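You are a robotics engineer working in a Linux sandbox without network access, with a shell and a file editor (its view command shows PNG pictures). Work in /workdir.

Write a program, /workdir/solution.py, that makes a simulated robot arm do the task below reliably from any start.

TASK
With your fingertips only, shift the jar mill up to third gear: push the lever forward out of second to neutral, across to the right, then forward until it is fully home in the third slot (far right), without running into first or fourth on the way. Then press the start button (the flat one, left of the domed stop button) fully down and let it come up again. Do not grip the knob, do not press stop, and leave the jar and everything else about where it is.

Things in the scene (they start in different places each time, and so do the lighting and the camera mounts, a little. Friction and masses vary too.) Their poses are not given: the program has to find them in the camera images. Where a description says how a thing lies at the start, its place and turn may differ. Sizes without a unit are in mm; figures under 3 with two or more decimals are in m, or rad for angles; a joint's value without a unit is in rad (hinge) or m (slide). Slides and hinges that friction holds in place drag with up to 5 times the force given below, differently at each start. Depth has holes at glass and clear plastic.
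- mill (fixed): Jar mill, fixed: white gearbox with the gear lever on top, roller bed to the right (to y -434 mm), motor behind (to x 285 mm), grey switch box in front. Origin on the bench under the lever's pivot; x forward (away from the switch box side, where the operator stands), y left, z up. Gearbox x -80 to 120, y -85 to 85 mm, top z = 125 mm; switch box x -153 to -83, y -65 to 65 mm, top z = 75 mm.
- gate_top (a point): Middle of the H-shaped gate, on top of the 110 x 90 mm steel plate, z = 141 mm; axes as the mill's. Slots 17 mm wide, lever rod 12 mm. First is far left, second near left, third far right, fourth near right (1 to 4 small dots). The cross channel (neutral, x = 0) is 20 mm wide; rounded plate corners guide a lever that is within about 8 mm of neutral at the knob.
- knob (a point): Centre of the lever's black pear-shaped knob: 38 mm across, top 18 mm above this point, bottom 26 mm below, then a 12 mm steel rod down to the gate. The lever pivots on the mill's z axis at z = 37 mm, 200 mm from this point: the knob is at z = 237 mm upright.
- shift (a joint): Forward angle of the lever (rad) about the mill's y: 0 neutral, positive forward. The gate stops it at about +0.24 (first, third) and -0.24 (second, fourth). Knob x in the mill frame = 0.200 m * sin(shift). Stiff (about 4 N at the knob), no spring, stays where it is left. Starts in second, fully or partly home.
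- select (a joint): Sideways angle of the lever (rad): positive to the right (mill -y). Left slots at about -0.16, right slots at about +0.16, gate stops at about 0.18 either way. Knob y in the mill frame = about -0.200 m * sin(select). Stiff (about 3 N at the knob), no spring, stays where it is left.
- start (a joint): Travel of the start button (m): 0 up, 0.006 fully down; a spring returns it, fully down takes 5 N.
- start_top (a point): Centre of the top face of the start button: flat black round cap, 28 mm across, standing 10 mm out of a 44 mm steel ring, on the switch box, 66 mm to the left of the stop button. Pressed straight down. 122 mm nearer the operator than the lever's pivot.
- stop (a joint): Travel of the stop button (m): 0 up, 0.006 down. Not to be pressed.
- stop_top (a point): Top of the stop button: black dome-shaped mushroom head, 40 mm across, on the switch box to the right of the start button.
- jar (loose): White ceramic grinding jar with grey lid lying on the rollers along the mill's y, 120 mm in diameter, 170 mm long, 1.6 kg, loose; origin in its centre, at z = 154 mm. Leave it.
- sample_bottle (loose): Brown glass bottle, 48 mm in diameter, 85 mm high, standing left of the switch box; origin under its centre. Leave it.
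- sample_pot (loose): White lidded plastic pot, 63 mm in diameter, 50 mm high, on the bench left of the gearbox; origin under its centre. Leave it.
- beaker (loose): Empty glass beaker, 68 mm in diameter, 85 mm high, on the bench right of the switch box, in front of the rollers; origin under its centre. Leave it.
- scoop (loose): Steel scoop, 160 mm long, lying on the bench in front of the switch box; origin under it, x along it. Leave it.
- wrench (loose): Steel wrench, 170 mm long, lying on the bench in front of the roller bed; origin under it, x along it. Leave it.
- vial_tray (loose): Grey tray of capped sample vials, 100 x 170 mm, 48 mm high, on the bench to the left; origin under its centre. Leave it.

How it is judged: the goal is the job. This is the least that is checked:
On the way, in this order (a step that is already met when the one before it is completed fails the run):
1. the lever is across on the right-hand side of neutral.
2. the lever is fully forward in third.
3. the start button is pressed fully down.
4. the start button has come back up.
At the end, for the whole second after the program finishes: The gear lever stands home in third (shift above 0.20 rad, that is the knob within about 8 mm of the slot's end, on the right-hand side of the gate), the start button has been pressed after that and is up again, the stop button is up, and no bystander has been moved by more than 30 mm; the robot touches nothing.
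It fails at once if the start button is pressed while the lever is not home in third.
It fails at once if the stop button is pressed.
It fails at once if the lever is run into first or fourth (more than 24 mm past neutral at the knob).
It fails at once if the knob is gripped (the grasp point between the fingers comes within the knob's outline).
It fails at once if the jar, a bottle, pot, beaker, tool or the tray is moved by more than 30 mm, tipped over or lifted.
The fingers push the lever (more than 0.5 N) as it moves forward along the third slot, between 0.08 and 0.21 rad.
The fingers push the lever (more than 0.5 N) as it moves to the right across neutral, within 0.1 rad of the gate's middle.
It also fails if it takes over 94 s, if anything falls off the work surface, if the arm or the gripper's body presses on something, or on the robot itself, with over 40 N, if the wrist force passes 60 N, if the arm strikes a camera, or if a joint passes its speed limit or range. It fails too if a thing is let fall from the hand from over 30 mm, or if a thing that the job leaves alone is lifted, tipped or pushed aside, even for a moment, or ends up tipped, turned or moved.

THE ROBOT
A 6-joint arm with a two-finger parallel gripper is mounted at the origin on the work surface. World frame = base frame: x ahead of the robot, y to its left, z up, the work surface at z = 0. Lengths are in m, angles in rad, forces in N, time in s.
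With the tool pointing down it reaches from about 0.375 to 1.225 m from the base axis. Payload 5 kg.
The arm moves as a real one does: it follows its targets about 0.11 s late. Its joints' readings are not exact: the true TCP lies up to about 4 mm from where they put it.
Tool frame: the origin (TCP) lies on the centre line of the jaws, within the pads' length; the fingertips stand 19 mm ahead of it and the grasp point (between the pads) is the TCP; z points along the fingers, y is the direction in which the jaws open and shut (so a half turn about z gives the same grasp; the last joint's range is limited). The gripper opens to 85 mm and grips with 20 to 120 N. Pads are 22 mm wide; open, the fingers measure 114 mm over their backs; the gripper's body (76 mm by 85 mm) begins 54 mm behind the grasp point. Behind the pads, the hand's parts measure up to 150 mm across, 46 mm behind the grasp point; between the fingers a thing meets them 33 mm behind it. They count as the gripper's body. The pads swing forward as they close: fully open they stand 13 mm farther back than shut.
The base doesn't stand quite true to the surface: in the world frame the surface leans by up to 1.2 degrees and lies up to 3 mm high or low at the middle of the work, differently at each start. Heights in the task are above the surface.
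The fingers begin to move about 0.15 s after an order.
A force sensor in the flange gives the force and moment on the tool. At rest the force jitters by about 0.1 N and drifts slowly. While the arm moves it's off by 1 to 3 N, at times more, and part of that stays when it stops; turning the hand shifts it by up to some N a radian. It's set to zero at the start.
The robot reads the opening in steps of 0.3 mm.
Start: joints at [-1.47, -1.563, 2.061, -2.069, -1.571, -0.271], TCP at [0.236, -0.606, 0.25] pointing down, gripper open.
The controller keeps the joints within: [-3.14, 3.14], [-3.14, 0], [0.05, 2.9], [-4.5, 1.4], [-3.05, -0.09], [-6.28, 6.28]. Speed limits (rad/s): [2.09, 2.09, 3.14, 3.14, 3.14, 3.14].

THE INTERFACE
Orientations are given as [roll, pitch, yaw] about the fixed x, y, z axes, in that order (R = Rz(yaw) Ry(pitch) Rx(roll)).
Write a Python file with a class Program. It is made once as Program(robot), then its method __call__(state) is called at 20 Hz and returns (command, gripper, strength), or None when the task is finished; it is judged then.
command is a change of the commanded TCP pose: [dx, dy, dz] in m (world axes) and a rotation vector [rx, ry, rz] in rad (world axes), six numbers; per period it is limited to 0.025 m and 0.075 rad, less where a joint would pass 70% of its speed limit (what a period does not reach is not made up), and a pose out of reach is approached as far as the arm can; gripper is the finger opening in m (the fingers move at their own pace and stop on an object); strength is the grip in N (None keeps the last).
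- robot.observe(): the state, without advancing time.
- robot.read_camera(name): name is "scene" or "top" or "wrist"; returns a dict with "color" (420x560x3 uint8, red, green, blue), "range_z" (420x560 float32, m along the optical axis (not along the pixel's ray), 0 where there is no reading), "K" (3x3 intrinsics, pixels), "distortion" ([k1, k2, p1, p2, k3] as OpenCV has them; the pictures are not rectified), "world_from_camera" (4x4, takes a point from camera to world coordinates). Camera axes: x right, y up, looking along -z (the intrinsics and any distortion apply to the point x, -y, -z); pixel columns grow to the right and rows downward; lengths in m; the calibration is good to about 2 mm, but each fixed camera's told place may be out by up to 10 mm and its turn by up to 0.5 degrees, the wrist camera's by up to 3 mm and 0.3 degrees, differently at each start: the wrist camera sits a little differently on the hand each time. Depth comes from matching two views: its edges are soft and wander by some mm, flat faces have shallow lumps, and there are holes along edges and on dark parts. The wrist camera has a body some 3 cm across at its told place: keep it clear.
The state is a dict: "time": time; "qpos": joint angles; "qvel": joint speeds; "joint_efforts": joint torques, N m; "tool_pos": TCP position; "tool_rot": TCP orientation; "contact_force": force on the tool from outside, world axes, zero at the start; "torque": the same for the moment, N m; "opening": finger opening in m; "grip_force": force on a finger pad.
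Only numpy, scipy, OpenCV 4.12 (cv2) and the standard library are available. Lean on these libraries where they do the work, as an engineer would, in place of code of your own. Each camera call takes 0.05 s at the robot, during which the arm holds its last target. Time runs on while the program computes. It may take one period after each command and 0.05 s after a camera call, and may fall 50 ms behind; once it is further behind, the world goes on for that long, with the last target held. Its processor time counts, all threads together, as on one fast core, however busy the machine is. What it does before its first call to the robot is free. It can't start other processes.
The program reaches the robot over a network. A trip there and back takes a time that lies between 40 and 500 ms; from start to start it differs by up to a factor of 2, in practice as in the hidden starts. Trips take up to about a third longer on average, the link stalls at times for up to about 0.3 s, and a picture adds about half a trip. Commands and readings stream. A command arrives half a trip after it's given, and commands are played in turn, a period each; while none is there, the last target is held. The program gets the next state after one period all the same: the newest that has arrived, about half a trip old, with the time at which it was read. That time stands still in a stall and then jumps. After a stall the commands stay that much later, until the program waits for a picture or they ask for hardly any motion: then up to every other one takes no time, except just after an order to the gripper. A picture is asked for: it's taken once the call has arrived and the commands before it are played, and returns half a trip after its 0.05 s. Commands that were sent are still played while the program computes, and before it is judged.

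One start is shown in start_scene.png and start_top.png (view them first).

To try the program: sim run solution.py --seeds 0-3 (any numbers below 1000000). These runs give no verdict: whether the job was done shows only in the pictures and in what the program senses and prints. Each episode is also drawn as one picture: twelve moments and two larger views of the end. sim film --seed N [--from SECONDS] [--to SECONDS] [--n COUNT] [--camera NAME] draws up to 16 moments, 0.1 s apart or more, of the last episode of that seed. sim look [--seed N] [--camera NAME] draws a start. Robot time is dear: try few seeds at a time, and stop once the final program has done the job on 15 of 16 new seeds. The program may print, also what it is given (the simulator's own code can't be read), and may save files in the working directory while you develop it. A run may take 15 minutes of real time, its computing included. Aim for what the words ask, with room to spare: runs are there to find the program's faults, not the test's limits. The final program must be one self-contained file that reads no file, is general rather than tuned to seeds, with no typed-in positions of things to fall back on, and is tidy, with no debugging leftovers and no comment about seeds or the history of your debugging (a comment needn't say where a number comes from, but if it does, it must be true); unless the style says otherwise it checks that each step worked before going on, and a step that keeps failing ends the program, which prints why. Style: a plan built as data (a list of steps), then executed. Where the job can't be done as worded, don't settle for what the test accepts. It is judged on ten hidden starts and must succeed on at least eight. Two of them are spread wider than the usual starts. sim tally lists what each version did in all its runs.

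View /workdir/start_scene.png

View /workdir/start_top.png

```bash
cd /workdir; ls -la; sim --help; sim run --help; sim film --help; sim look --help; nproc; python3 -V
```

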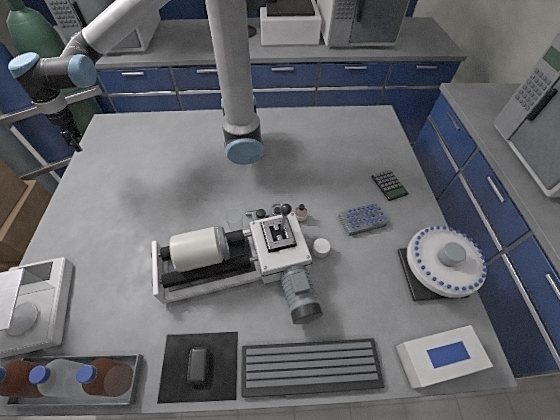

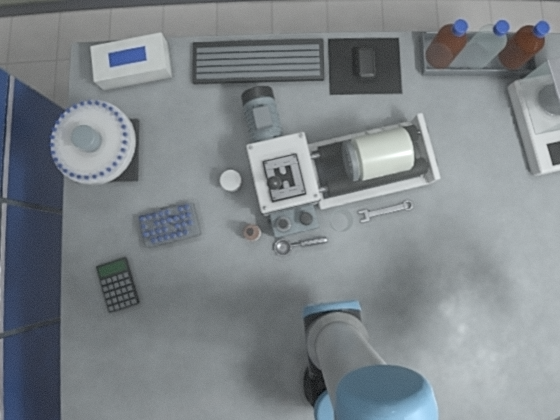

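```text
total 680
drwxr-xr-x  3 agent agent   4096 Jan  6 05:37 .
drwxr-xr-x 23 root  root    4096 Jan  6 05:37 ..
drwxr-xr-x  2 agent agent   4096 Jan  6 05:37 pics
-rw-r--r--  1 agent agent 371169 Jan  1  1970 start_scene.png
-rw-r--r--  1 agent agent 308372 Jan  1  1970 start_top.png
usage: sim [-h] {run,look,film,tally} ...

positional arguments:
  {run,look,film,tally}

options:
  -h, --help            show this help message and exit
usage: sim run [-h] [--seeds SEEDS] [--film] program

positional arguments:
  program

options:
  -h, --help     show this help message and exit
  --seeds SEEDS
  --film
usage: sim film [-h] [--seed SEED] [--from START] [--to STOP] [--n N]
                [--camera CAMERA]

options:
  -h, --help       show this help message and exit
  --seed SEED
  --from START
  --to STOP
  --n N
  --camera CAMERA
usage: sim look [-h] [--seed SEED] [--camera CAMERA]

options:
  -h, --help       show this help message and exit
  --seed SEED
  --camera CAMERA
4
Python 3.13.15
```

```bash
cd /workdir; mkdir -p data; cat > probe0.py <<'E'
import numpy as np, pickle, time, os
class Program:
    def __init__(s, robot):
        s.r=robot
    def __call__(s, st):
        d={n:s.r.read_camera(n) for n in ("scene","top","wrist")}
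        d['st']=st
        print(st)
        for n in ("scene","top","wrist"):
            print(n,d[n]['K'].round(2).tolist(),d[n]['distortion'],np.round(d[n]['world_from_camera'],4).tolist())
        print(s.r.observe()['time'])
        name='data/p0_%d.pkl'%int(abs(d['top']['world_from_camera'][0][3])*1e6)
        print(name)
        pickle.dump(d,open(name,'wb'))
        return None
E
sim run probe0.py --seeds 0-3; ls data pics; python3 -c "import cv2,scipy,matplotlib"
```

```text
seed 0: ran (2.28 s)
  peaks (forces smoothed over 0.04 s; joint_speed as a share of its limit): {'wrist_N': 0.04, 'joint_speed': 0.0}
  printed:
    {'time': 0.0, 'qpos': array([-1.47000563, -1.56330286,  2.06121046, -2.06879797, -1.57080056,
           -0.27101436]), 'qvel': array([ 3.34386094e-04, -2.30568505e-04, -6.24251385e-04, -5.39112429e-05,
           -6.02010089e-04,  7.79251237e-05]), 'joint_efforts': array([-3.81703501e-01, -4.13380473e+01, -4.17000299e+01, -4.15543859e+00,
           -8.73288116e-03,  2.27394219e-03]), 'tool_pos': array([ 0.2361332 , -0.60560402,  0.25034119]), 'tool_rot': array([ 3.14156340e+00, -8.94846954e-05, -1.19899127e+00]), 'contact_force': array([0., 0., 0.]), 'torque': array([-3.11766288e-05, -4.38665128e-04,  2.65353098e-04]), 'grip_force': 0.0, 'opening': 0.085408}
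    scene [[283.41, 0.0, 276.29], [0.0, 283.41, 209.52], [0.0, 0.0, 1.0]] [-0.03844004  0.          0.          0.          0.        ] [[0.039, -0.8157, 0.5772, 1.0914], [0.9991, 0.0209, -0.038, 0.1021], [0.0189, 0.5782, 0.8157, 0.9935], [0.0, 0.0, 0.0, 1.0]]
    top [[432.58, 0.0, 278.06], [0.0, 432.58, 215.41], [0.0, 0.0, 1.0]] [-0.08547552  0.          0.          0.          0.        ] [[-0.0102, 0.9947, -0.1023, 0.3971], [-0.9999, -0.0111, -0.0083, 0.1158], [-0.0094, 0.1023, 0.9947, 1.2915], [0.0, 0.0, 0.0, 1.0]]
    wrist [[332.52, 0.0, 274.68], [0.0, 332.52, 205.73], [0.0, 0.0, 1.0]] [-0.06618146  0.          0.          0.          0.        ] [[-0.9319, 0.3498, 0.0966, 0.2411], [-0.3628, -0.8982, -0.2481, -0.6746], [-0.0, -0.2662, 0.9639, 0.3739], [0.0, 0.0, 0.0, 1.0]]
    0.8917
    data/p0_397134.pkl
seed 1: ran (2.74 s)
  peaks (forces smoothed over 0.04 s; joint_speed as a share of its limit): {'wrist_N': 0.04, 'joint_speed': 0.0}
  printed:
    {'time': 0.0, 'qpos': array([-1.46999888, -1.5632967 ,  2.06120111, -2.06880463, -1.57079866,
           -0.2709966 ]), 'qvel': array([-1.72726758e-04,  1.76829506e-04, -7.44396015e-04,  9.13201014e-05,
            6.09513521e-05,  7.06547691e-04]), 'joint_efforts': array([ 7.05475069e-01, -4.21314707e+01, -4.14569335e+01, -4.13275980e+00,
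            3.28391384e-02,  4.94791518e-03]), 'tool_pos': array([ 0.23613854, -0.60560964,  0.25034395]), 'tool_rot': array([ 3.14156259e+00, -9.94786209e-05, -1.19900228e+00]), 'contact_force': array([0., 0., 0.]), 'torque': array([0.00508438, 0.00338939, 0.00191585]), 'grip_force': 0.0, 'opening': 0.085408}
    scene [[283.41, 0.0, 276.29], [0.0, 283.41, 209.52], [0.0, 0.0, 1.0]] [-0.03844004  0.          0.          0.          0.        ] [[0.0865, -0.7925, 0.6037, 1.1116], [0.9962, 0.0662, -0.0558, 0.0917], [0.0043, 0.6063, 0.7952, 0.9407], [0.0, 0.0, 0.0, 1.0]]
    top [[432.58, 0.0, 278.06], [0.0, 432.58, 215.41], [0.0, 0.0, 1.0]] [-0.08547552  0.          0.          0.          0.        ] [[-0.0203, 0.9953, -0.095, 0.395], [-0.9998, -0.0205, -0.001, 0.1434], [-0.003, 0.0949, 0.9955, 1.3094], [0.0, 0.0, 0.0, 1.0]]
    wrist [[332.52, 0.0, 274.68], [0.0, 332.52, 205.73], [0.0, 0.0, 1.0]] [-0.06618146  0.          0.          0.          0.        ] [[-0.9319, 0.3498, 0.0966, 0.2411], [-0.3628, -0.8982, -0.2481, -0.6746], [-0.0, -0.2662, 0.9639, 0.3739], [0.0, 0.0, 0.0, 1.0]]
    1.2167
    data/p0_395022.pkl
seed 2: ran (2.37 s)
  peaks (forces smoothed over 0.04 s; joint_speed as a share of its limit): {'wrist_N': 0.03, 'joint_speed': 0.0}
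  printed:
    {'time': 0.0, 'qpos': array([-1.46998976, -1.56329649,  2.06120543, -2.06879844, -1.57080595,
           -0.27099118]), 'qvel': array([-0.00040426, -0.00039072,  0.00085948, -0.00026225,  0.00055063,
           -0.00078763]), 'joint_efforts': array([-6.35165254e-01, -4.11725674e+01, -4.17515362e+01, -4.16018591e+00,
           -1.65650459e-02, -3.82297505e-03]), 'tool_pos': array([ 0.2361417 , -0.6056037 ,  0.25034039]), 'tool_rot': array([ 3.14155844e+00, -8.72018219e-05, -1.19899857e+00]), 'contact_force': array([0., 0., 0.]), 'torque': array([-7.80509750e-05,  7.38649081e-04,  5.57010436e-04]), 'grip_force': 0.0, 'opening': 0.085408}
    scene [[283.41, 0.0, 276.29], [0.0, 283.41, 209.52], [0.0, 0.0, 1.0]] [-0.03844004  0.          0.          0.          0.        ] [[0.0282, -0.8139, 0.5803, 1.105], [0.9996, 0.0207, -0.0195, 0.1104], [0.0039, 0.5807, 0.8141, 0.9735], [0.0, 0.0, 0.0, 1.0]]
    top [[432.58, 0.0, 278.06], [0.0, 432.58, 215.41], [0.0, 0.0, 1.0]] [-0.08547552  0.          0.          0.          0.        ] [[0.0114, 0.9936, -0.1122, 0.3835], [-0.9999, 0.0126, 0.0102, 0.1382], [0.0116, 0.1121, 0.9936, 1.318], [0.0, 0.0, 0.0, 1.0]]
    wrist [[332.52, 0.0, 274.68], [0.0, 332.52, 205.73], [0.0, 0.0, 1.0]] [-0.06618146  0.          0.          0.          0.        ] [[-0.9319, 0.3498, 0.0966, 0.2411], [-0.3628, -0.8982, -0.2481, -0.6746], [-0.0, -0.2662, 0.9639, 0.3739], [0.0, 0.0, 0.0, 1.0]]
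    0.9667
    data/p0_383481.pkl
seed 3: ran (2.78 s)
  peaks (forces smoothed over 0.04 s; joint_speed as a share of its limit): {'wrist_N': 0.04, 'joint_speed': 0.0}
  printed:
    {'time': 0.0, 'qpos': array([-1.46999627, -1.56329773,  2.06119874, -2.06879939, -1.57078962,
           -0.27100014]), 'qvel': array([-3.83360149e-04,  4.12188655e-04, -2.52578366e-05,  5.39832158e-04,
           -4.71695064e-04, -4.51428583e-04]), 'joint_efforts': array([-9.67384320e-01, -4.18977733e+01, -4.15315959e+01, -4.13404554e+00,
           -4.58146504e-02, -8.27819848e-04]), 'tool_pos': array([ 0.23614254, -0.60560858,  0.25034544]), 'tool_rot': array([ 3.14157180e+00, -1.00124429e-04, -1.19899612e+00]), 'contact_force': array([0., 0., 0.]), 'torque': array([-0.00400265,  0.00062692,  0.00305132]), 'grip_force': 0.0, 'opening': 0.085408}
    scene [[283.41, 0.0, 276.29], [0.0, 283.41, 209.52], [0.0, 0.0, 1.0]] [-0.03844004  0.          0.          0.          0.        ] [[0.0433, -0.8248, 0.5637, 1.0901], [0.9991, 0.0355, -0.0248, 0.1024], [0.0004, 0.5643, 0.8256, 0.984], [0.0, 0.0, 0.0, 1.0]]
    top [[432.58, 0.0, 278.06], [0.0, 432.58, 215.41], [0.0, 0.0, 1.0]] [-0.08547552  0.          0.          0.          0.        ] [[0.0237, 0.995, -0.0974, 0.3756], [-0.9997, 0.0225, -0.0136, 0.1332], [-0.0113, 0.0976, 0.9952, 1.312], [0.0, 0.0, 0.0, 1.0]]
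    wrist [[332.52, 0.0, 274.68], [0.0, 332.52, 205.73], [0.0, 0.0, 1.0]] [-0.06618146  0.          0.          0.          0.        ] [[-0.9319, 0.3498, 0.0966, 0.2411], [-0.3628, -0.8982, -0.2481, -0.6746], [-0.0, -0.2662, 0.9639, 0.3739], [0.0, 0.0, 0.0, 1.0]]
    1.3417
    data/p0_375642.pkl
4 run
data:
p0_375642.pkl
p0_383481.pkl
p0_395022.pkl
p0_397134.pkl

pics:
Traceback (most recent call last):
  File "<string>", line 1, in <module>
    import cv2,scipy,matplotlib
ModuleNotFoundError: No module named 'matplotlib'
```

```bash
cd /workdir; cat > util.py <<'E'
import numpy as np, cv2, pickle, glob
def cloud(c):
    h,w=c['range_z'].shape
    u,v=np.meshgrid(np.arange(w),np.arange(h))
    n=cv2.undistortPoints(np.stack([u,v],-1).reshape(-1,1,2).astype(np.float32),c['K'],np.asarray(c['distortion'])).reshape(h,w,2)
    z=c['range_z']
    p=np.stack([n[...,0]*z,-n[...,1]*z,-z],-1)
    T=np.asarray(c['world_from_camera'])
    P=p@T[:3,:3].T+T[:3,3]
    P[z<=0]=np.nan
    return P
def hm(z,lo,hi):
    im=cv2.applyColorMap(np.uint8(np.clip((np.nan_to_num(z)-lo)/(hi-lo),0,1)*255),cv2.COLORMAP_TURBO)
    im[np.isnan(z)]=0
    return im
E
cat > v0.py <<'E'
from util import *
rows=[]
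for f in sorted(glob.glob('data/p0*')):
    d=pickle.load(open(f,'rb'))
    rows.append(np.hstack([d['top']['color'][...,::-1],hm(cloud(d['top'])[...,2],-.02,.26),hm(cloud(d['scene'])[...,2],-.02,.26)]))
    P=cloud(d['top']); m=(abs(P[...,2]-.125)<.01)
cv2.imwrite('pics/a.png',np.vstack(rows))
cv2.imwrite('pics/b.png',d['wrist']['color'][...,::-1])
E
python3 v0.py; ls pics . 
```

View /workdir/pics/a.png

View /workdir/pics/b.png

```text
.:
data
pics
probe0.py
start_scene.png
start_top.png
util.py
v0.py

pics:
a.png
b.png
```

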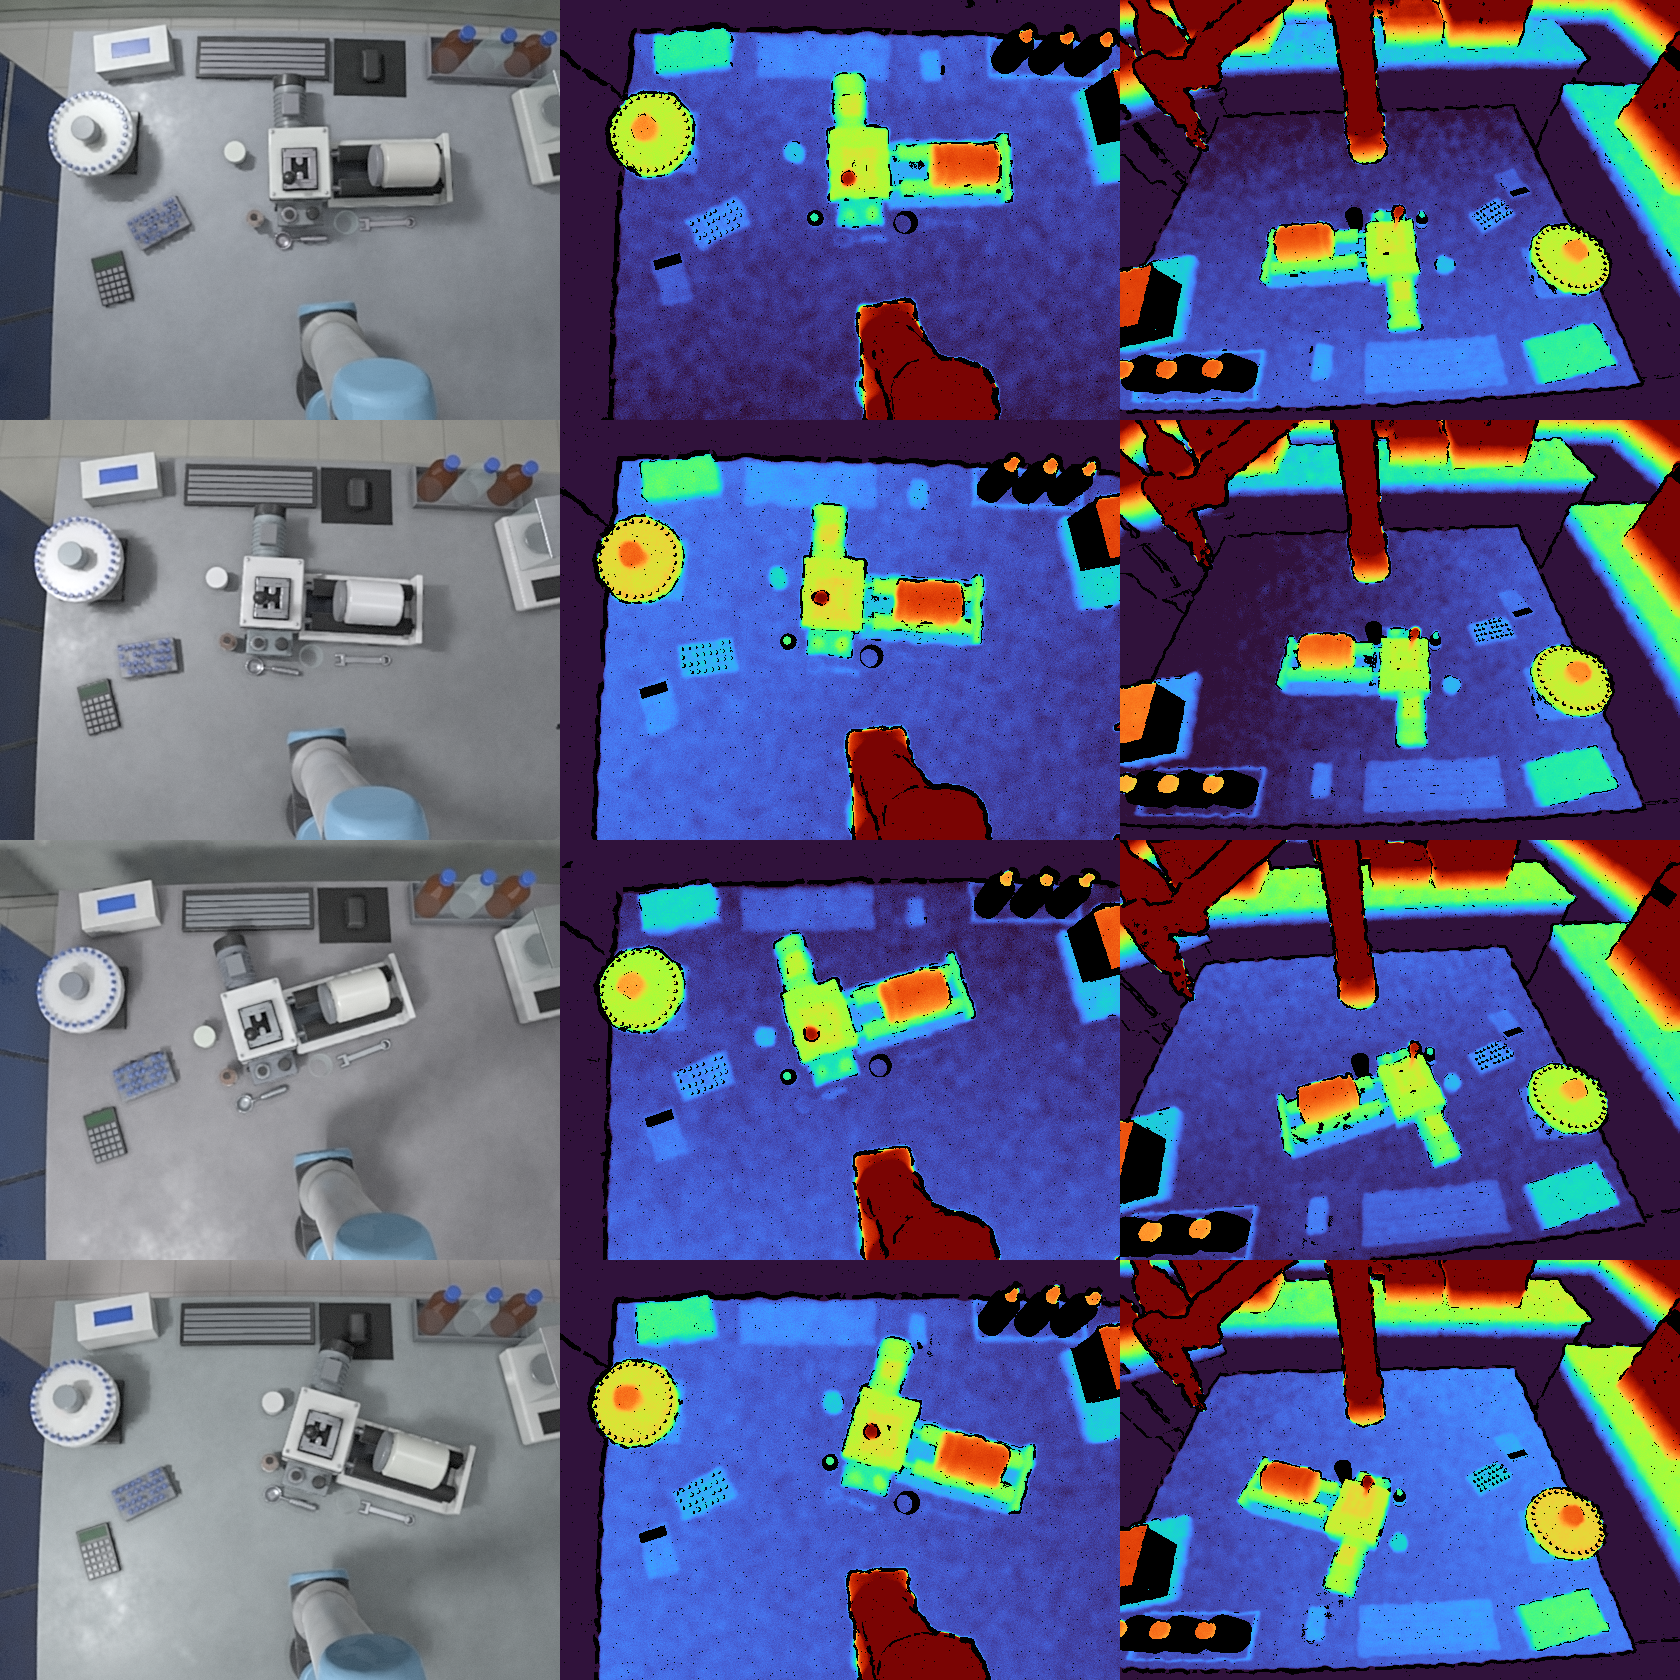

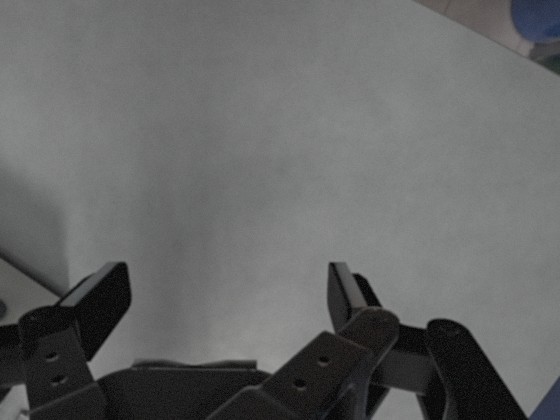

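```bash
cd /workdir; cat > base.py <<'E'
import numpy as np, cv2
from scipy.spatial.transform import Rotation as Rot
from util import cloud
def fit_plane(p, tols):
    A=np.c_[p[:,:2],np.ones(len(p))]; c=np.array([0,0,np.median(p[:,2])])
    for t in tols:
        k=abs(A@c-p[:,2])<t
        c=np.linalg.lstsq(A[k],p[k,2],rcond=None)[0]
    return c
PARTS=[((.105,.155),[(-.08,.12,-.085,.085)]),((.06,.11),[(-.153,-.083,-.065,.065)]),((.03,.23),[(-.03,.07,-.42,-.1),(.13,.27,-.03,.03)]),
 ((-.02,.02),[(-.08,.12,.095,.125),(-.19,-.163,-.065,.065)])]
def coarse(c):
    P=cloud(c).reshape(-1,3); P=P[np.isfinite(P[:,0])]
    pl=fit_plane(P[abs(P[:,2])<.04][::20],(.02,.01,.005))
    h=P[:,2]-P[:,:2]@pl[:2]-pl[2]
    cell=.005; lo=np.array([.1,-.8]); shape=(240,320)
    ij=np.round((P[:,:2]-lo)/cell).astype(int); k=((ij>=0)&(ij<shape)).all(1)
    H=np.full(shape,-1.); np.maximum.at(H,tuple(ij[k].T),h[k])
    g=np.arange(-90,91)*cell; X,Y=np.meshgrid(g,g,indexing='ij')
    masks=[np.float32((H>a)&(H<b)) for (a,b),_ in PARTS]
    def sc(yaw):
        x=np.cos(yaw)*X+np.sin(yaw)*Y; y=-np.sin(yaw)*X+np.cos(yaw)*Y; S=0
        for m,(_,bs) in zip(masks,PARTS):
            t=np.float32(sum((x>a)&(x<b)&(y>c_)&(y<d) for a,b,c_,d in bs))
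            S=S+cv2.filter2D(m,-1,t/t.sum()/len(PARTS),borderType=cv2.BORDER_CONSTANT)
        i=np.unravel_index(S.argmax(),shape)
        return S[i],yaw,lo+np.array(i)*cell
    al=[sc(y) for y in np.radians(np.arange(-180,180,10))]
    b=max(al,key=lambda r:r[0])
    b=max((sc(b[1]+y) for y in np.radians(np.arange(-6,7,1.5))),key=lambda r:r[0])
    return b[0],b[1],np.r_[b[2],b[2]@pl[:2]+pl[2]],sorted(round(float(a[0]),2) for a in al)[-8:]
if __name__=='__main__':
    import glob,pickle,time
    for f in sorted(glob.glob('data/p0*')):
        d=pickle.load(open(f,'rb')); t=time.process_time(); print(coarse(d['top']),time.process_time()-t)
E
python3 base.py
(sed -n '1,11p' util.py; sed -e '/^from util/d' -e '/^if __name__/,$d' base.py; cat <<'E'
class Program:
    def __init__(s, robot):
        s.r=robot; s.g=s.run(); s.grip=0.0
    def __call__(s, st):
        s.st=st
        c=next(s.g,None)
        return None if c is None else (c,s.grip,60)
    def move(s,p,yaw,v=.3):
        R=Rot.from_euler('xyz',[np.pi,0,yaw]); d=np.r_[p-s.p,(R*s.R.inv()).as_rotvec()]
        n=int(max(np.linalg.norm(d[:3])/v,np.linalg.norm(d[3:])/1.2,.3)*1.57*20)+1
        for f in np.diff(.5-.5*np.cos(np.linspace(0,np.pi,n+1))): yield d*f
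        s.p,s.R=p,R
        for i in range(20): yield np.zeros(6)
        print(round(s.st['time'],2),(s.st['tool_pos']-p).round(4),s.st['contact_force'].round(2),s.st['qpos'].round(2))
    def run(s):
        s.p=s.st['tool_pos'].copy(); s.R=Rot.from_euler('xyz',s.st['tool_rot'])
        top=s.r.read_camera('top'); sc,yaw,o,_=coarse(top); print(sc,yaw,o)
        M=Rot.from_euler('z',yaw); out=[]
        yield from s.move(s.p+[0,0,.12],s.st['tool_rot'][2])
        for p,dy in [((-.06,0,.36),0),((-.06,0,.29),0),((-.02,.03,.29),-np.pi/2),((-.15,.03,.29),0)]:
            yield from s.move(o+M.apply(p),yaw+dy)
            c=s.r.read_camera('wrist'); c['st']=s.st; out.append(c)
        pickle.dump(dict(o=o,yaw=yaw,v=out,top=top),open('data/p1_%d.pkl'%int(abs(top['world_from_camera'][0][3])*1e6),'wb'))
E
) > probe1.py; sim run probe1.py --seeds 2-3
cat > v1.py <<'E'
from util import *
rows=[]
for f in sorted(glob.glob('data/p1*')):
    d=pickle.load(open(f,'rb'))
    rows.append(np.vstack([np.hstack([c['color'][...,::-1],hm(cloud(c)[...,2],-.02,.3)]) for c in d['v']]))
for i,r in enumerate(rows): cv2.imwrite('pics/a%d.png'%i,r)
E
python3 v1.py
```

View /workdir/pics/a0.png

```text
(np.float32(0.9059134), np.float64(0.0), array([6.25000000e-01, 9.50000000e-02, 9.08544371e-05]), [0.57, 0.59, 0.64, 0.64, 0.73, 0.81, 0.86, 0.91]) 1.5505782570000002
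(np.float32(0.9088799), np.float64(0.0), array([0.62      , 0.15      , 0.01122224]), [0.58, 0.58, 0.6, 0.65, 0.75, 0.77, 0.86, 0.91]) 1.4852181660000001
(np.float32(0.92607653), np.float64(0.296705972839036), array([ 0.595     ,  0.195     , -0.00217071]), [0.59, 0.59, 0.61, 0.64, 0.77, 0.79, 0.88, 0.91]) 0.9581979480000005
(np.float32(0.91909784), np.float64(-0.296705972839036), array([0.63      , 0.015     , 0.00712048]), [0.58, 0.6, 0.63, 0.67, 0.7, 0.81, 0.85, 0.91]) 0.9930864609999999
seed 2: ran (18.87 s, 1.02 s of it while the program computed)
  peaks (forces smoothed over 0.04 s; joint_speed as a share of its limit): {'wrist_N': 2.79, 'joint_speed': 0.38}
  printed:
    0.9232824 0.0 [0.62       0.15       0.01126581]
    2.95 [-0. -0. -0.] [-0.24 -0.58 -0.07] [-1.47 -1.64  1.91 -1.84 -1.57 -0.27]
    8.31 [-0. -0.  0.] [-0.54  2.47 -0.41] [-0.04 -1.77  2.02 -1.82 -1.57 -0.04]
    10.12 [-0.  0.  0.] [-0.58  2.37  0.98] [-0.04 -1.73  2.11 -1.96 -1.57 -0.04]
    13.62 [-0. -0. -0.] [-0.93 -1.19  0.08] [ 0.01 -1.64  2.04 -1.97 -1.57  1.58]
    17.08 [-0. -0.  0.] [0.09 3.14 0.06] [ 0.01 -1.88  2.22 -1.92 -1.57  0.01]
seed 3: ran (18.82 s, 0.52 s of it while the program computed)
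  peaks (forces smoothed over 0.04 s; joint_speed as a share of its limit): {'wrist_N': 1.69, 'joint_speed': 0.38}
  printed:
    0.92753583 0.0 [6.25000000e-01 9.50000000e-02 1.15812998e-04]
    2.49 [-0. -0.  0.] [-0.36 -0.35 -1.06] [-1.47 -1.64  1.91 -1.84 -1.57 -0.27]
    7.6 [-0.  0.  0.] [-2.72 -0.55 -0.08] [-0.14 -1.78  2.04 -1.84 -1.57 -0.14]
    9.57 [-0.  0.  0.] [-2.62  0.38  0.16] [-0.14 -1.73  2.14 -1.98 -1.57 -0.14]
    13.28 [-0.  0. -0.] [-0.23 -1.41 -0.12] [-0.08 -1.65  2.07 -1.99 -1.57  1.49]
    16.88 [-0. -0.  0.] [-2.21  0.02 -0.6 ] [-0.1  -1.89  2.25 -1.93 -1.57 -0.1 ]
seed 2 drawn, picture: /workdir/pics/film_6_2.png
seed 3 drawn, picture: /workdir/pics/film_6_3.png
2 run
```

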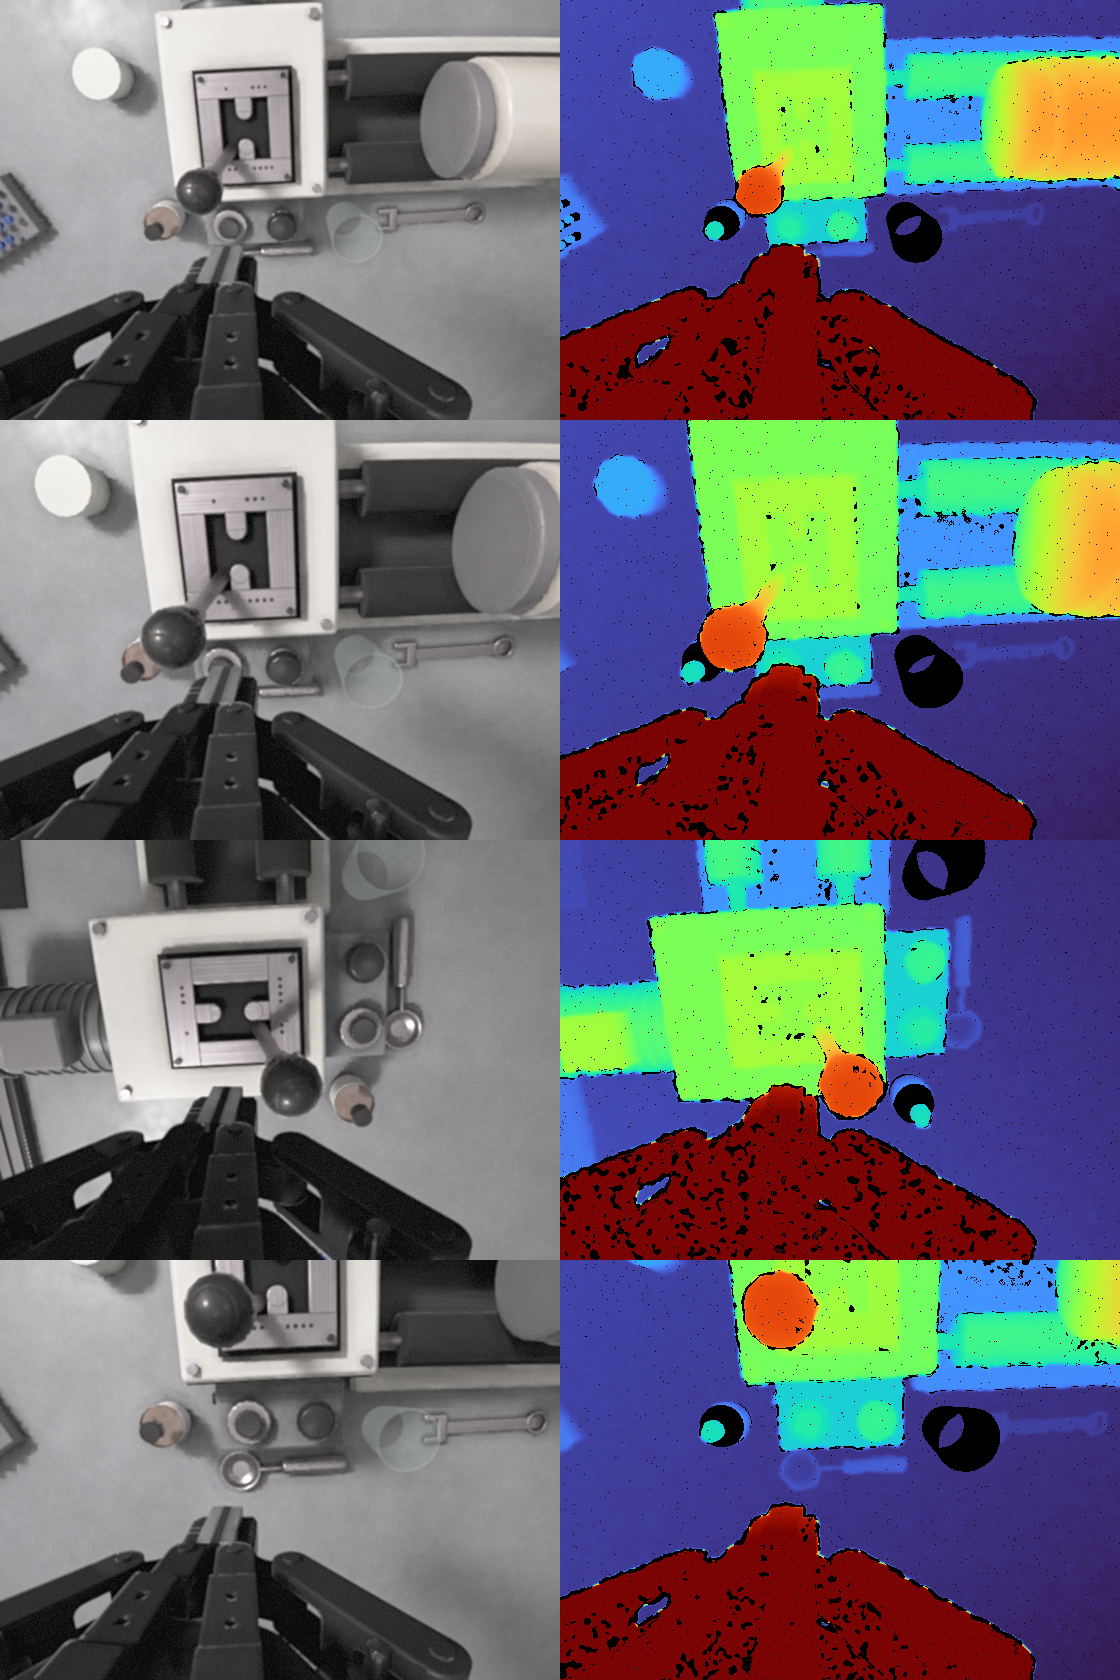

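```bash
cd /workdir; cat > v2.py <<'E'
from util import *
from base import *
from scipy.optimize import least_squares
np.set_printoptions(precision=1,suppress=True,linewidth=200)
def proj(c,P):
    T=np.asarray(c['world_from_camera']); p=(P.reshape(-1,3)-T[:3,3])@T[:3,:3]*[1,-1,-1]
    return cv2.projectPoints(p,np.zeros(3),np.zeros(3),c['K'],np.asarray(c['distortion']))[0].reshape(*P.shape[:-1],2).astype(np.float32)
rows=[];side=[]
for f in sorted(glob.glob('data/p1*')):
    d=pickle.load(open(f,'rb')); M=Rot.from_euler('z',d['yaw']).as_matrix(); o=d['o']; r=[]
    for c in d['v']:
        W=cloud(c);P=((W-o)@M).reshape(-1,3); P=P[np.isfinite(P[:,0])]
        x,y,z=P.T
        k=(x>-.075)&(x<.11)&(abs(y)<.075)&((abs(x)>.07)|(abs(y)>.06))&(abs(z-.125)<.02)
        pl=fit_plane(P[k],(.008,.003,.002)); tb=fit_plane(P[abs(z)<.03],(.015,.006,.003))
        h=z-P[:,:2]@pl[:2]-pl[2]+.125
        k=(abs(x)<.09)&(abs(y)<.07)&(h>.225)&(h<.26); q=P[k]
        r1=least_squares(lambda v:np.linalg.norm(q-v[:3],axis=1)-v[3],np.r_[q.mean(0)-[0,0,.01],.019],loss='soft_l1',f_scale=.0005)
        r2=least_squares(lambda v:np.linalg.norm(q-v[:3],axis=1)-.019,q.mean(0)-[0,0,.01],loss='soft_l1',f_scale=.0005)
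        print('top',pl*1e3,'table',tb*1e3,'plate',round(np.percentile(h[(abs(x)<.05)&(abs(y)<.04)&(h<.15)],60)*1e3,1),'knob',r1.x*1e3,r2.x*1e3,np.std(r2.fun).round(4),len(q))
        g=(np.arange(600)-300)*.0005; X,Y=np.meshgrid(-g-.02,-g[90:-90],indexing='ij')
        Q=np.stack([X,Y,X*pl[0]+Y*pl[1]+pl[2]+.016],-1)@M.T+o
        im=cv2.remap(c['color'][...,::-1].copy(),proj(c,Q),None,cv2.INTER_CUBIC); r.append(im)
    rows.append(np.hstack(r))
    # side views
    ims=[]
    def sc(a,b,ca,cb):
        im=np.zeros((420,420,3),np.uint8); im[10::50]=60; im[:,10::50]=60; im[210]=im[:,210]=(0,0,160)
        u=np.round((a-ca)*5000+210).astype(int); v=np.round(210-(b-cb)*5000).astype(int); k=(u>=0)&(u<420)&(v>=0)&(v<420); im[v[k],u[k]]=255; ims.append(im)
    k=abs(x+.12)<.006; sc(y[k],h[k],.03,.09); sc(y[k],h[k],-.03,.09)
    st=c['st']; T=((W-st['tool_pos'])@Rot.from_euler('xyz',st['tool_rot']).as_matrix()).reshape(-1,3); T=T[np.isfinite(T[:,0])]
    k=abs(T[:,1])<.006; sc(T[k,0],-T[k,2],0,0); k=abs(T[:,0])<.03; sc(T[k,1],-T[k,2],0,0)
    side.append(np.hstack(ims)); print(st['opening'])
cv2.imwrite('pics/a.png',np.vstack(rows)); cv2.imwrite('pics/b.png',np.vstack(side))
E
python3 v2.py
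```

View /workdir/pics/a.png

View /workdir/pics/b.png

View /workdir/pics/film_6_2.png

```text
top [ 10.8  12.9 124.2] table [12.1 12.4 -1.2] plate 140.5 knob [-52.1  38.9 230.   17.9] [-52.5  39.3 228.6] 0.0011 1620
top [ 11.5  14.5 124.3] table [12.  12.3 -1.1] plate 140.8 knob [-51.6  38.4 230.2  18.1] [-52.   38.7 229.1] 0.0026 3168
top [ 15.5  12.9 124.5] table [16.  10.8 -0.8] plate 140.9 knob [-49.8  38.7 230.2  18. ] [-49.9  39.2 229. ] 0.0047 2891
top [ 12.5  13.5 123.4] table [11.9 12.1 -2. ] plate 140.6 knob [-51.9  37.8 228.9  18.4] [-51.8  37.9 228.2] 0.0006 4146
0.0
top [ -4.7  15.6 110.2] table [ -3.1  15.2 -15.7] plate 140.6 knob [-32.5  29.3 221.1  17.5] [-32.6  29.6 219.3] 0.0008 1526
top [ -4.   15.7 110.6] table [ -3.1  15.3 -15.3] plate 140.7 knob [-32.   29.1 220.8  18.1] [-32.2  29.4 219.7] 0.0037 2991
top [ -5.7  17.3 110.6] table [ -5.3  17.  -15.2] plate 141.0 knob [-28.   32.5 221.1  18.1] [-27.8  33.  220.1] 0.0013 2606
top [ -8.1  15.2 109.7] table [ -3.3  14.9 -15.9] plate 140.3 knob [-32.2  28.4 220.1  18.1] [-31.6  28.5 219.1] 0.0007 2943
0.0
```

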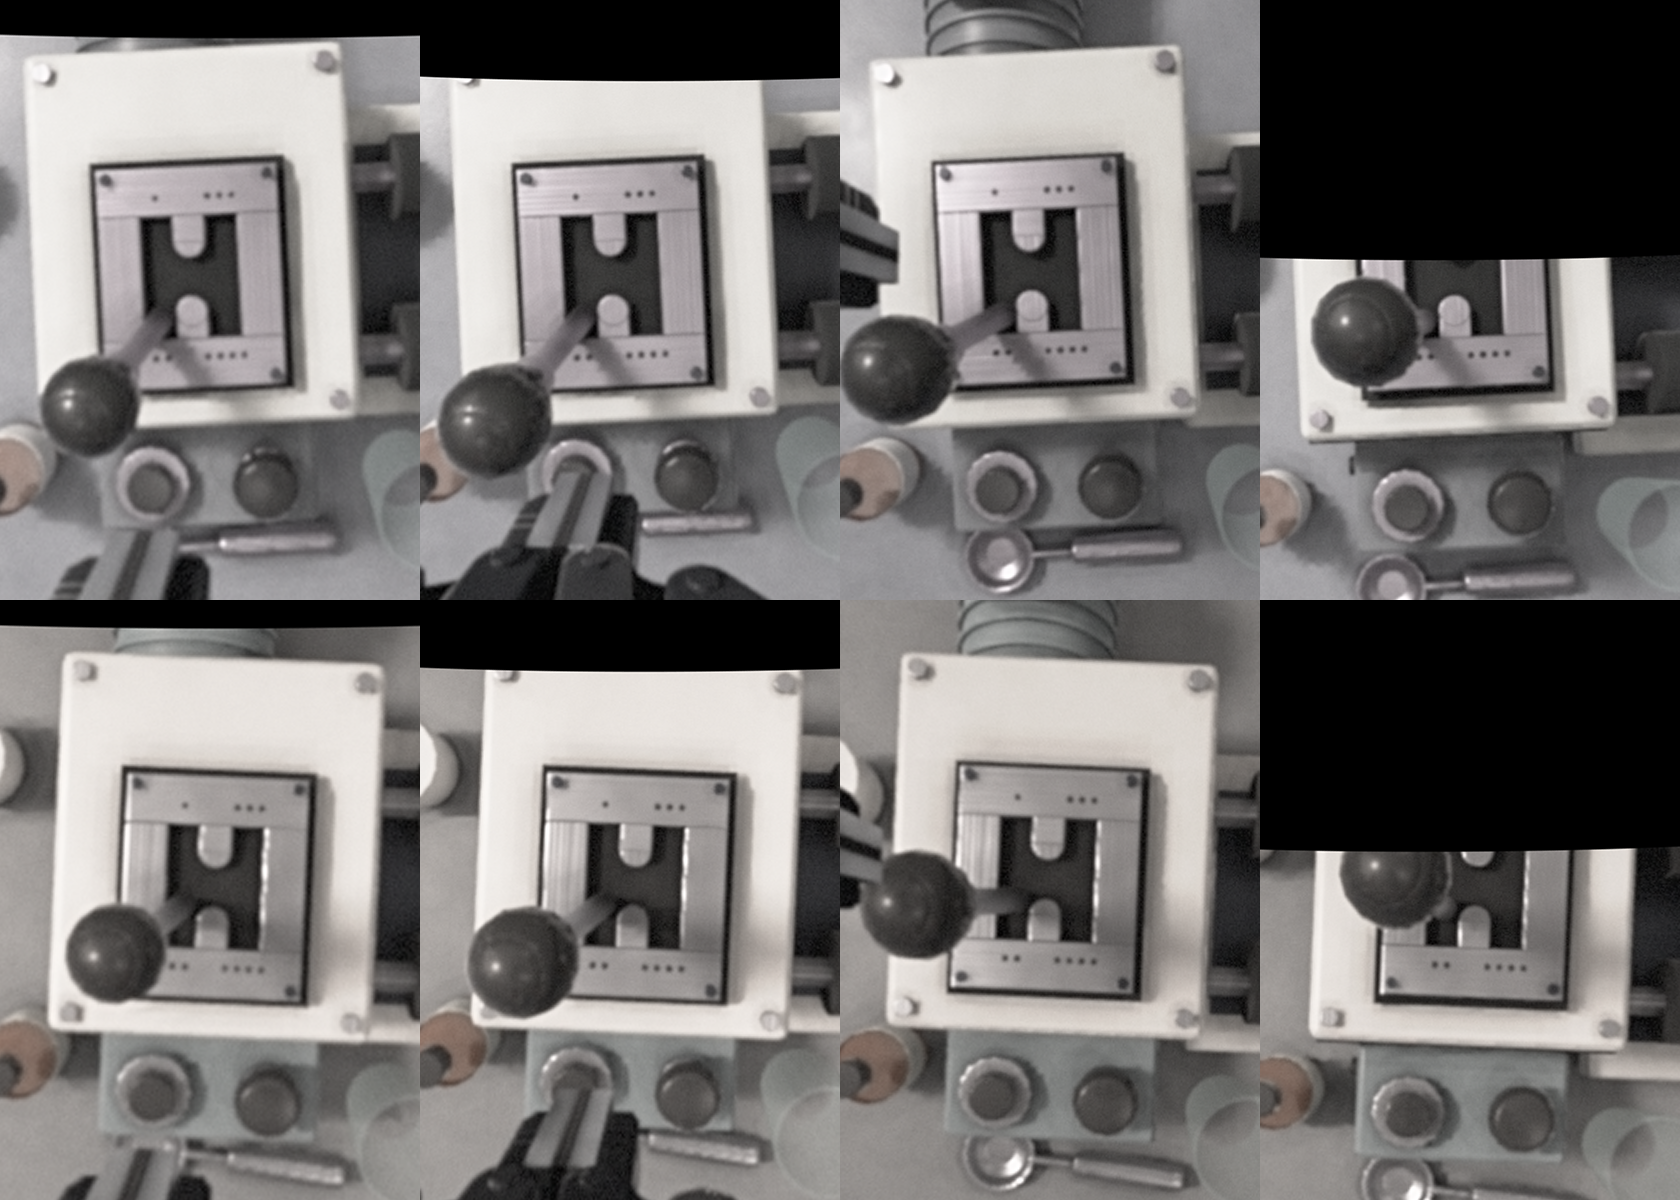

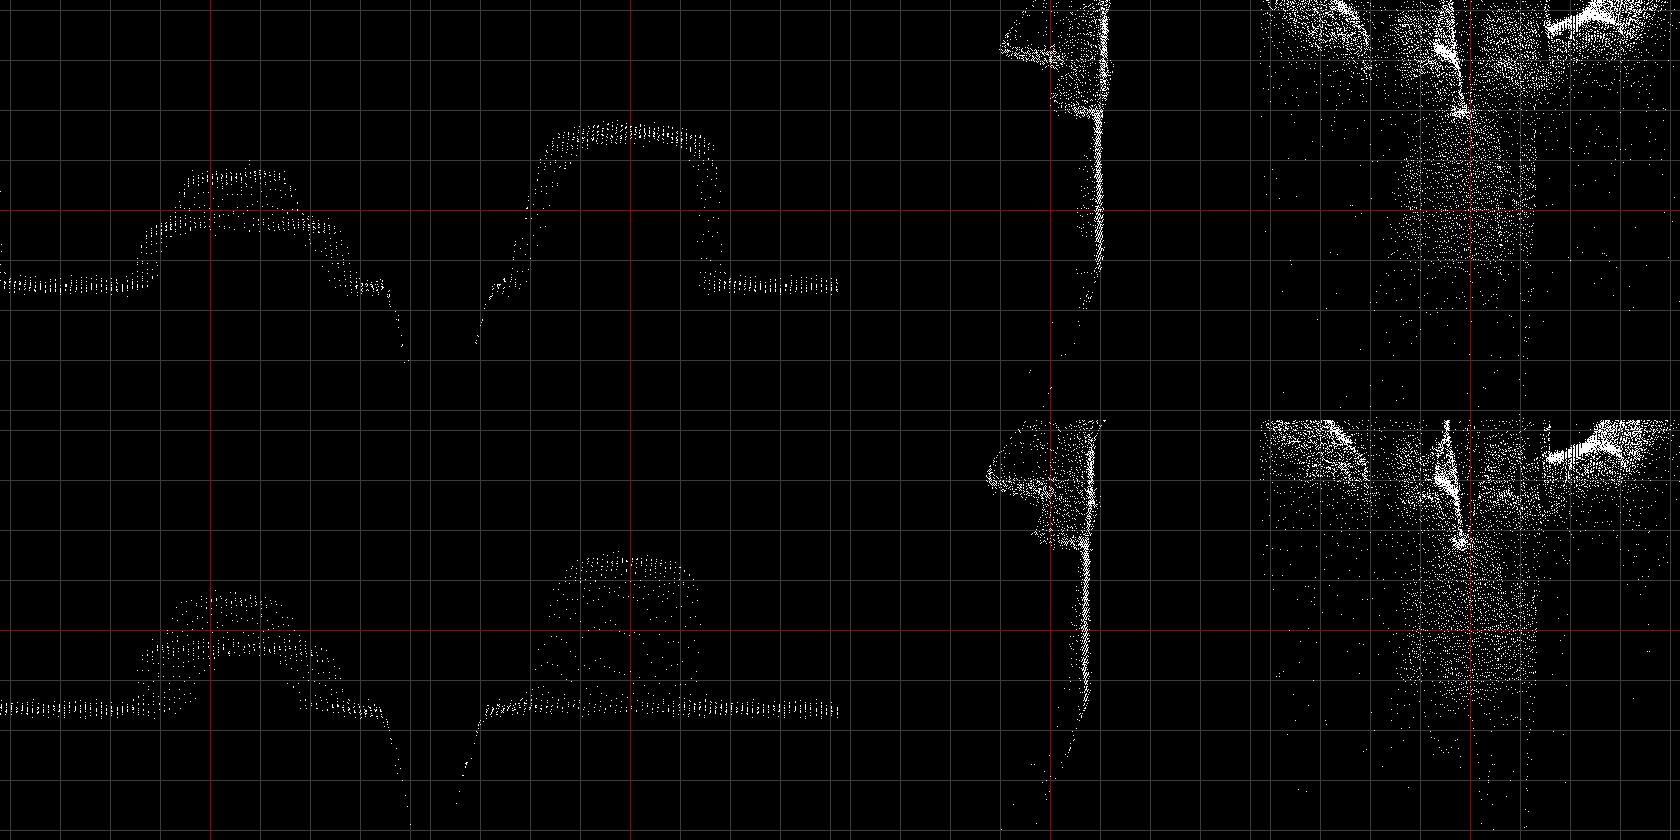

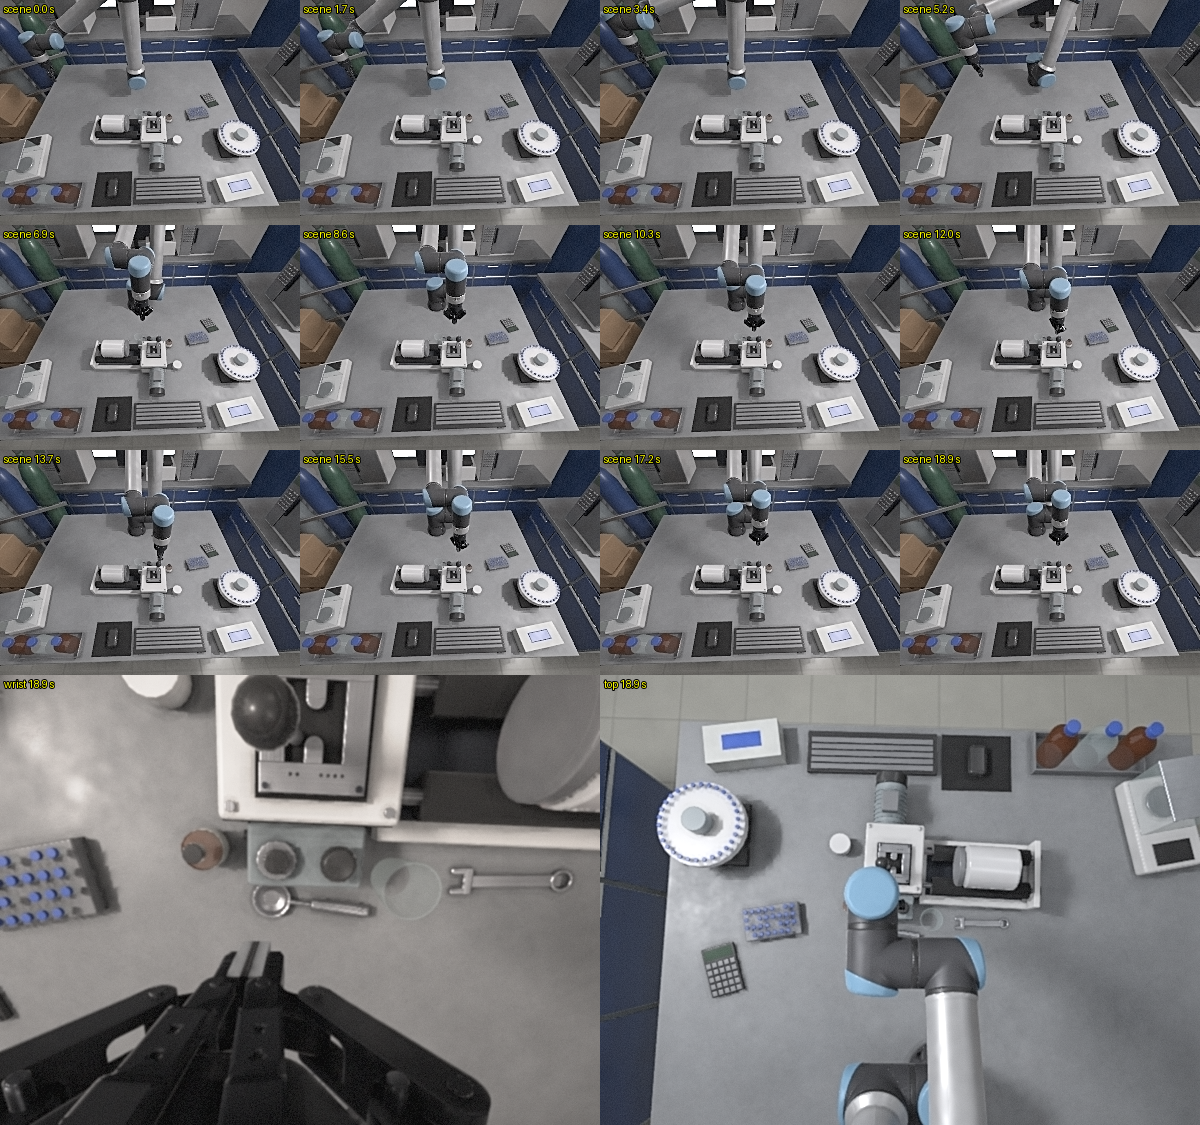

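```bash
cd /workdir; cat > v3.py <<'E'
from util import *
from base import *
def proj(c,P):
    T=np.asarray(c['world_from_camera']); p=(P.reshape(-1,3)-T[:3,3])@T[:3,:3]*[1,-1,-1]
    return cv2.projectPoints(p,np.zeros(3),np.zeros(3),c['K'],np.asarray(c['distortion']))[0].reshape(*P.shape[:-1],2).astype(np.float32)
rows=[]
for f in sorted(glob.glob('data/p1*')):
    d=pickle.load(open(f,'rb')); r=[]
    for c in d['v']:
        st=c['st']; R=Rot.from_euler('xyz',st['tool_rot']).as_matrix(); T=((cloud(c)-st['tool_pos'])@R).reshape(-1,3)
        k=(abs(T[:,1])<.004)&(abs(T[:,2]+.003)<.01)&(abs(T[:,0]-.011)<.008); fx=np.median(T[k,0]); print(fx,k.sum())
        g=(np.arange(400)-200)*.00015; Z,Y=np.meshgrid(g,g,indexing='ij')
        im=cv2.remap(c['color'][...,::-1].copy(),proj(c,np.stack([Z*0+fx,Y,Z],-1)@R.T+st['tool_pos']),None,cv2.INTER_CUBIC)
        im=np.uint8(255*(im/255.)**.7); im[200,::4]=im[::4,200]=(0,0,255); im[200+127,::4]=im[200-127,::4]=(0,255,0); r.append(im)
    rows.append(np.hstack(r))
cv2.imwrite('pics/a.png',np.vstack(rows))
E
python3 v3.py
```

View /workdir/pics/a.png

```text
0.009603570859805882 446
0.009660522063062149 465
0.009751112564675306 468
0.009733354937426523 454
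0.007042487698340774 439
0.007113622456991729 430
0.007045042207971126 424
0.007029349769515111 434
```

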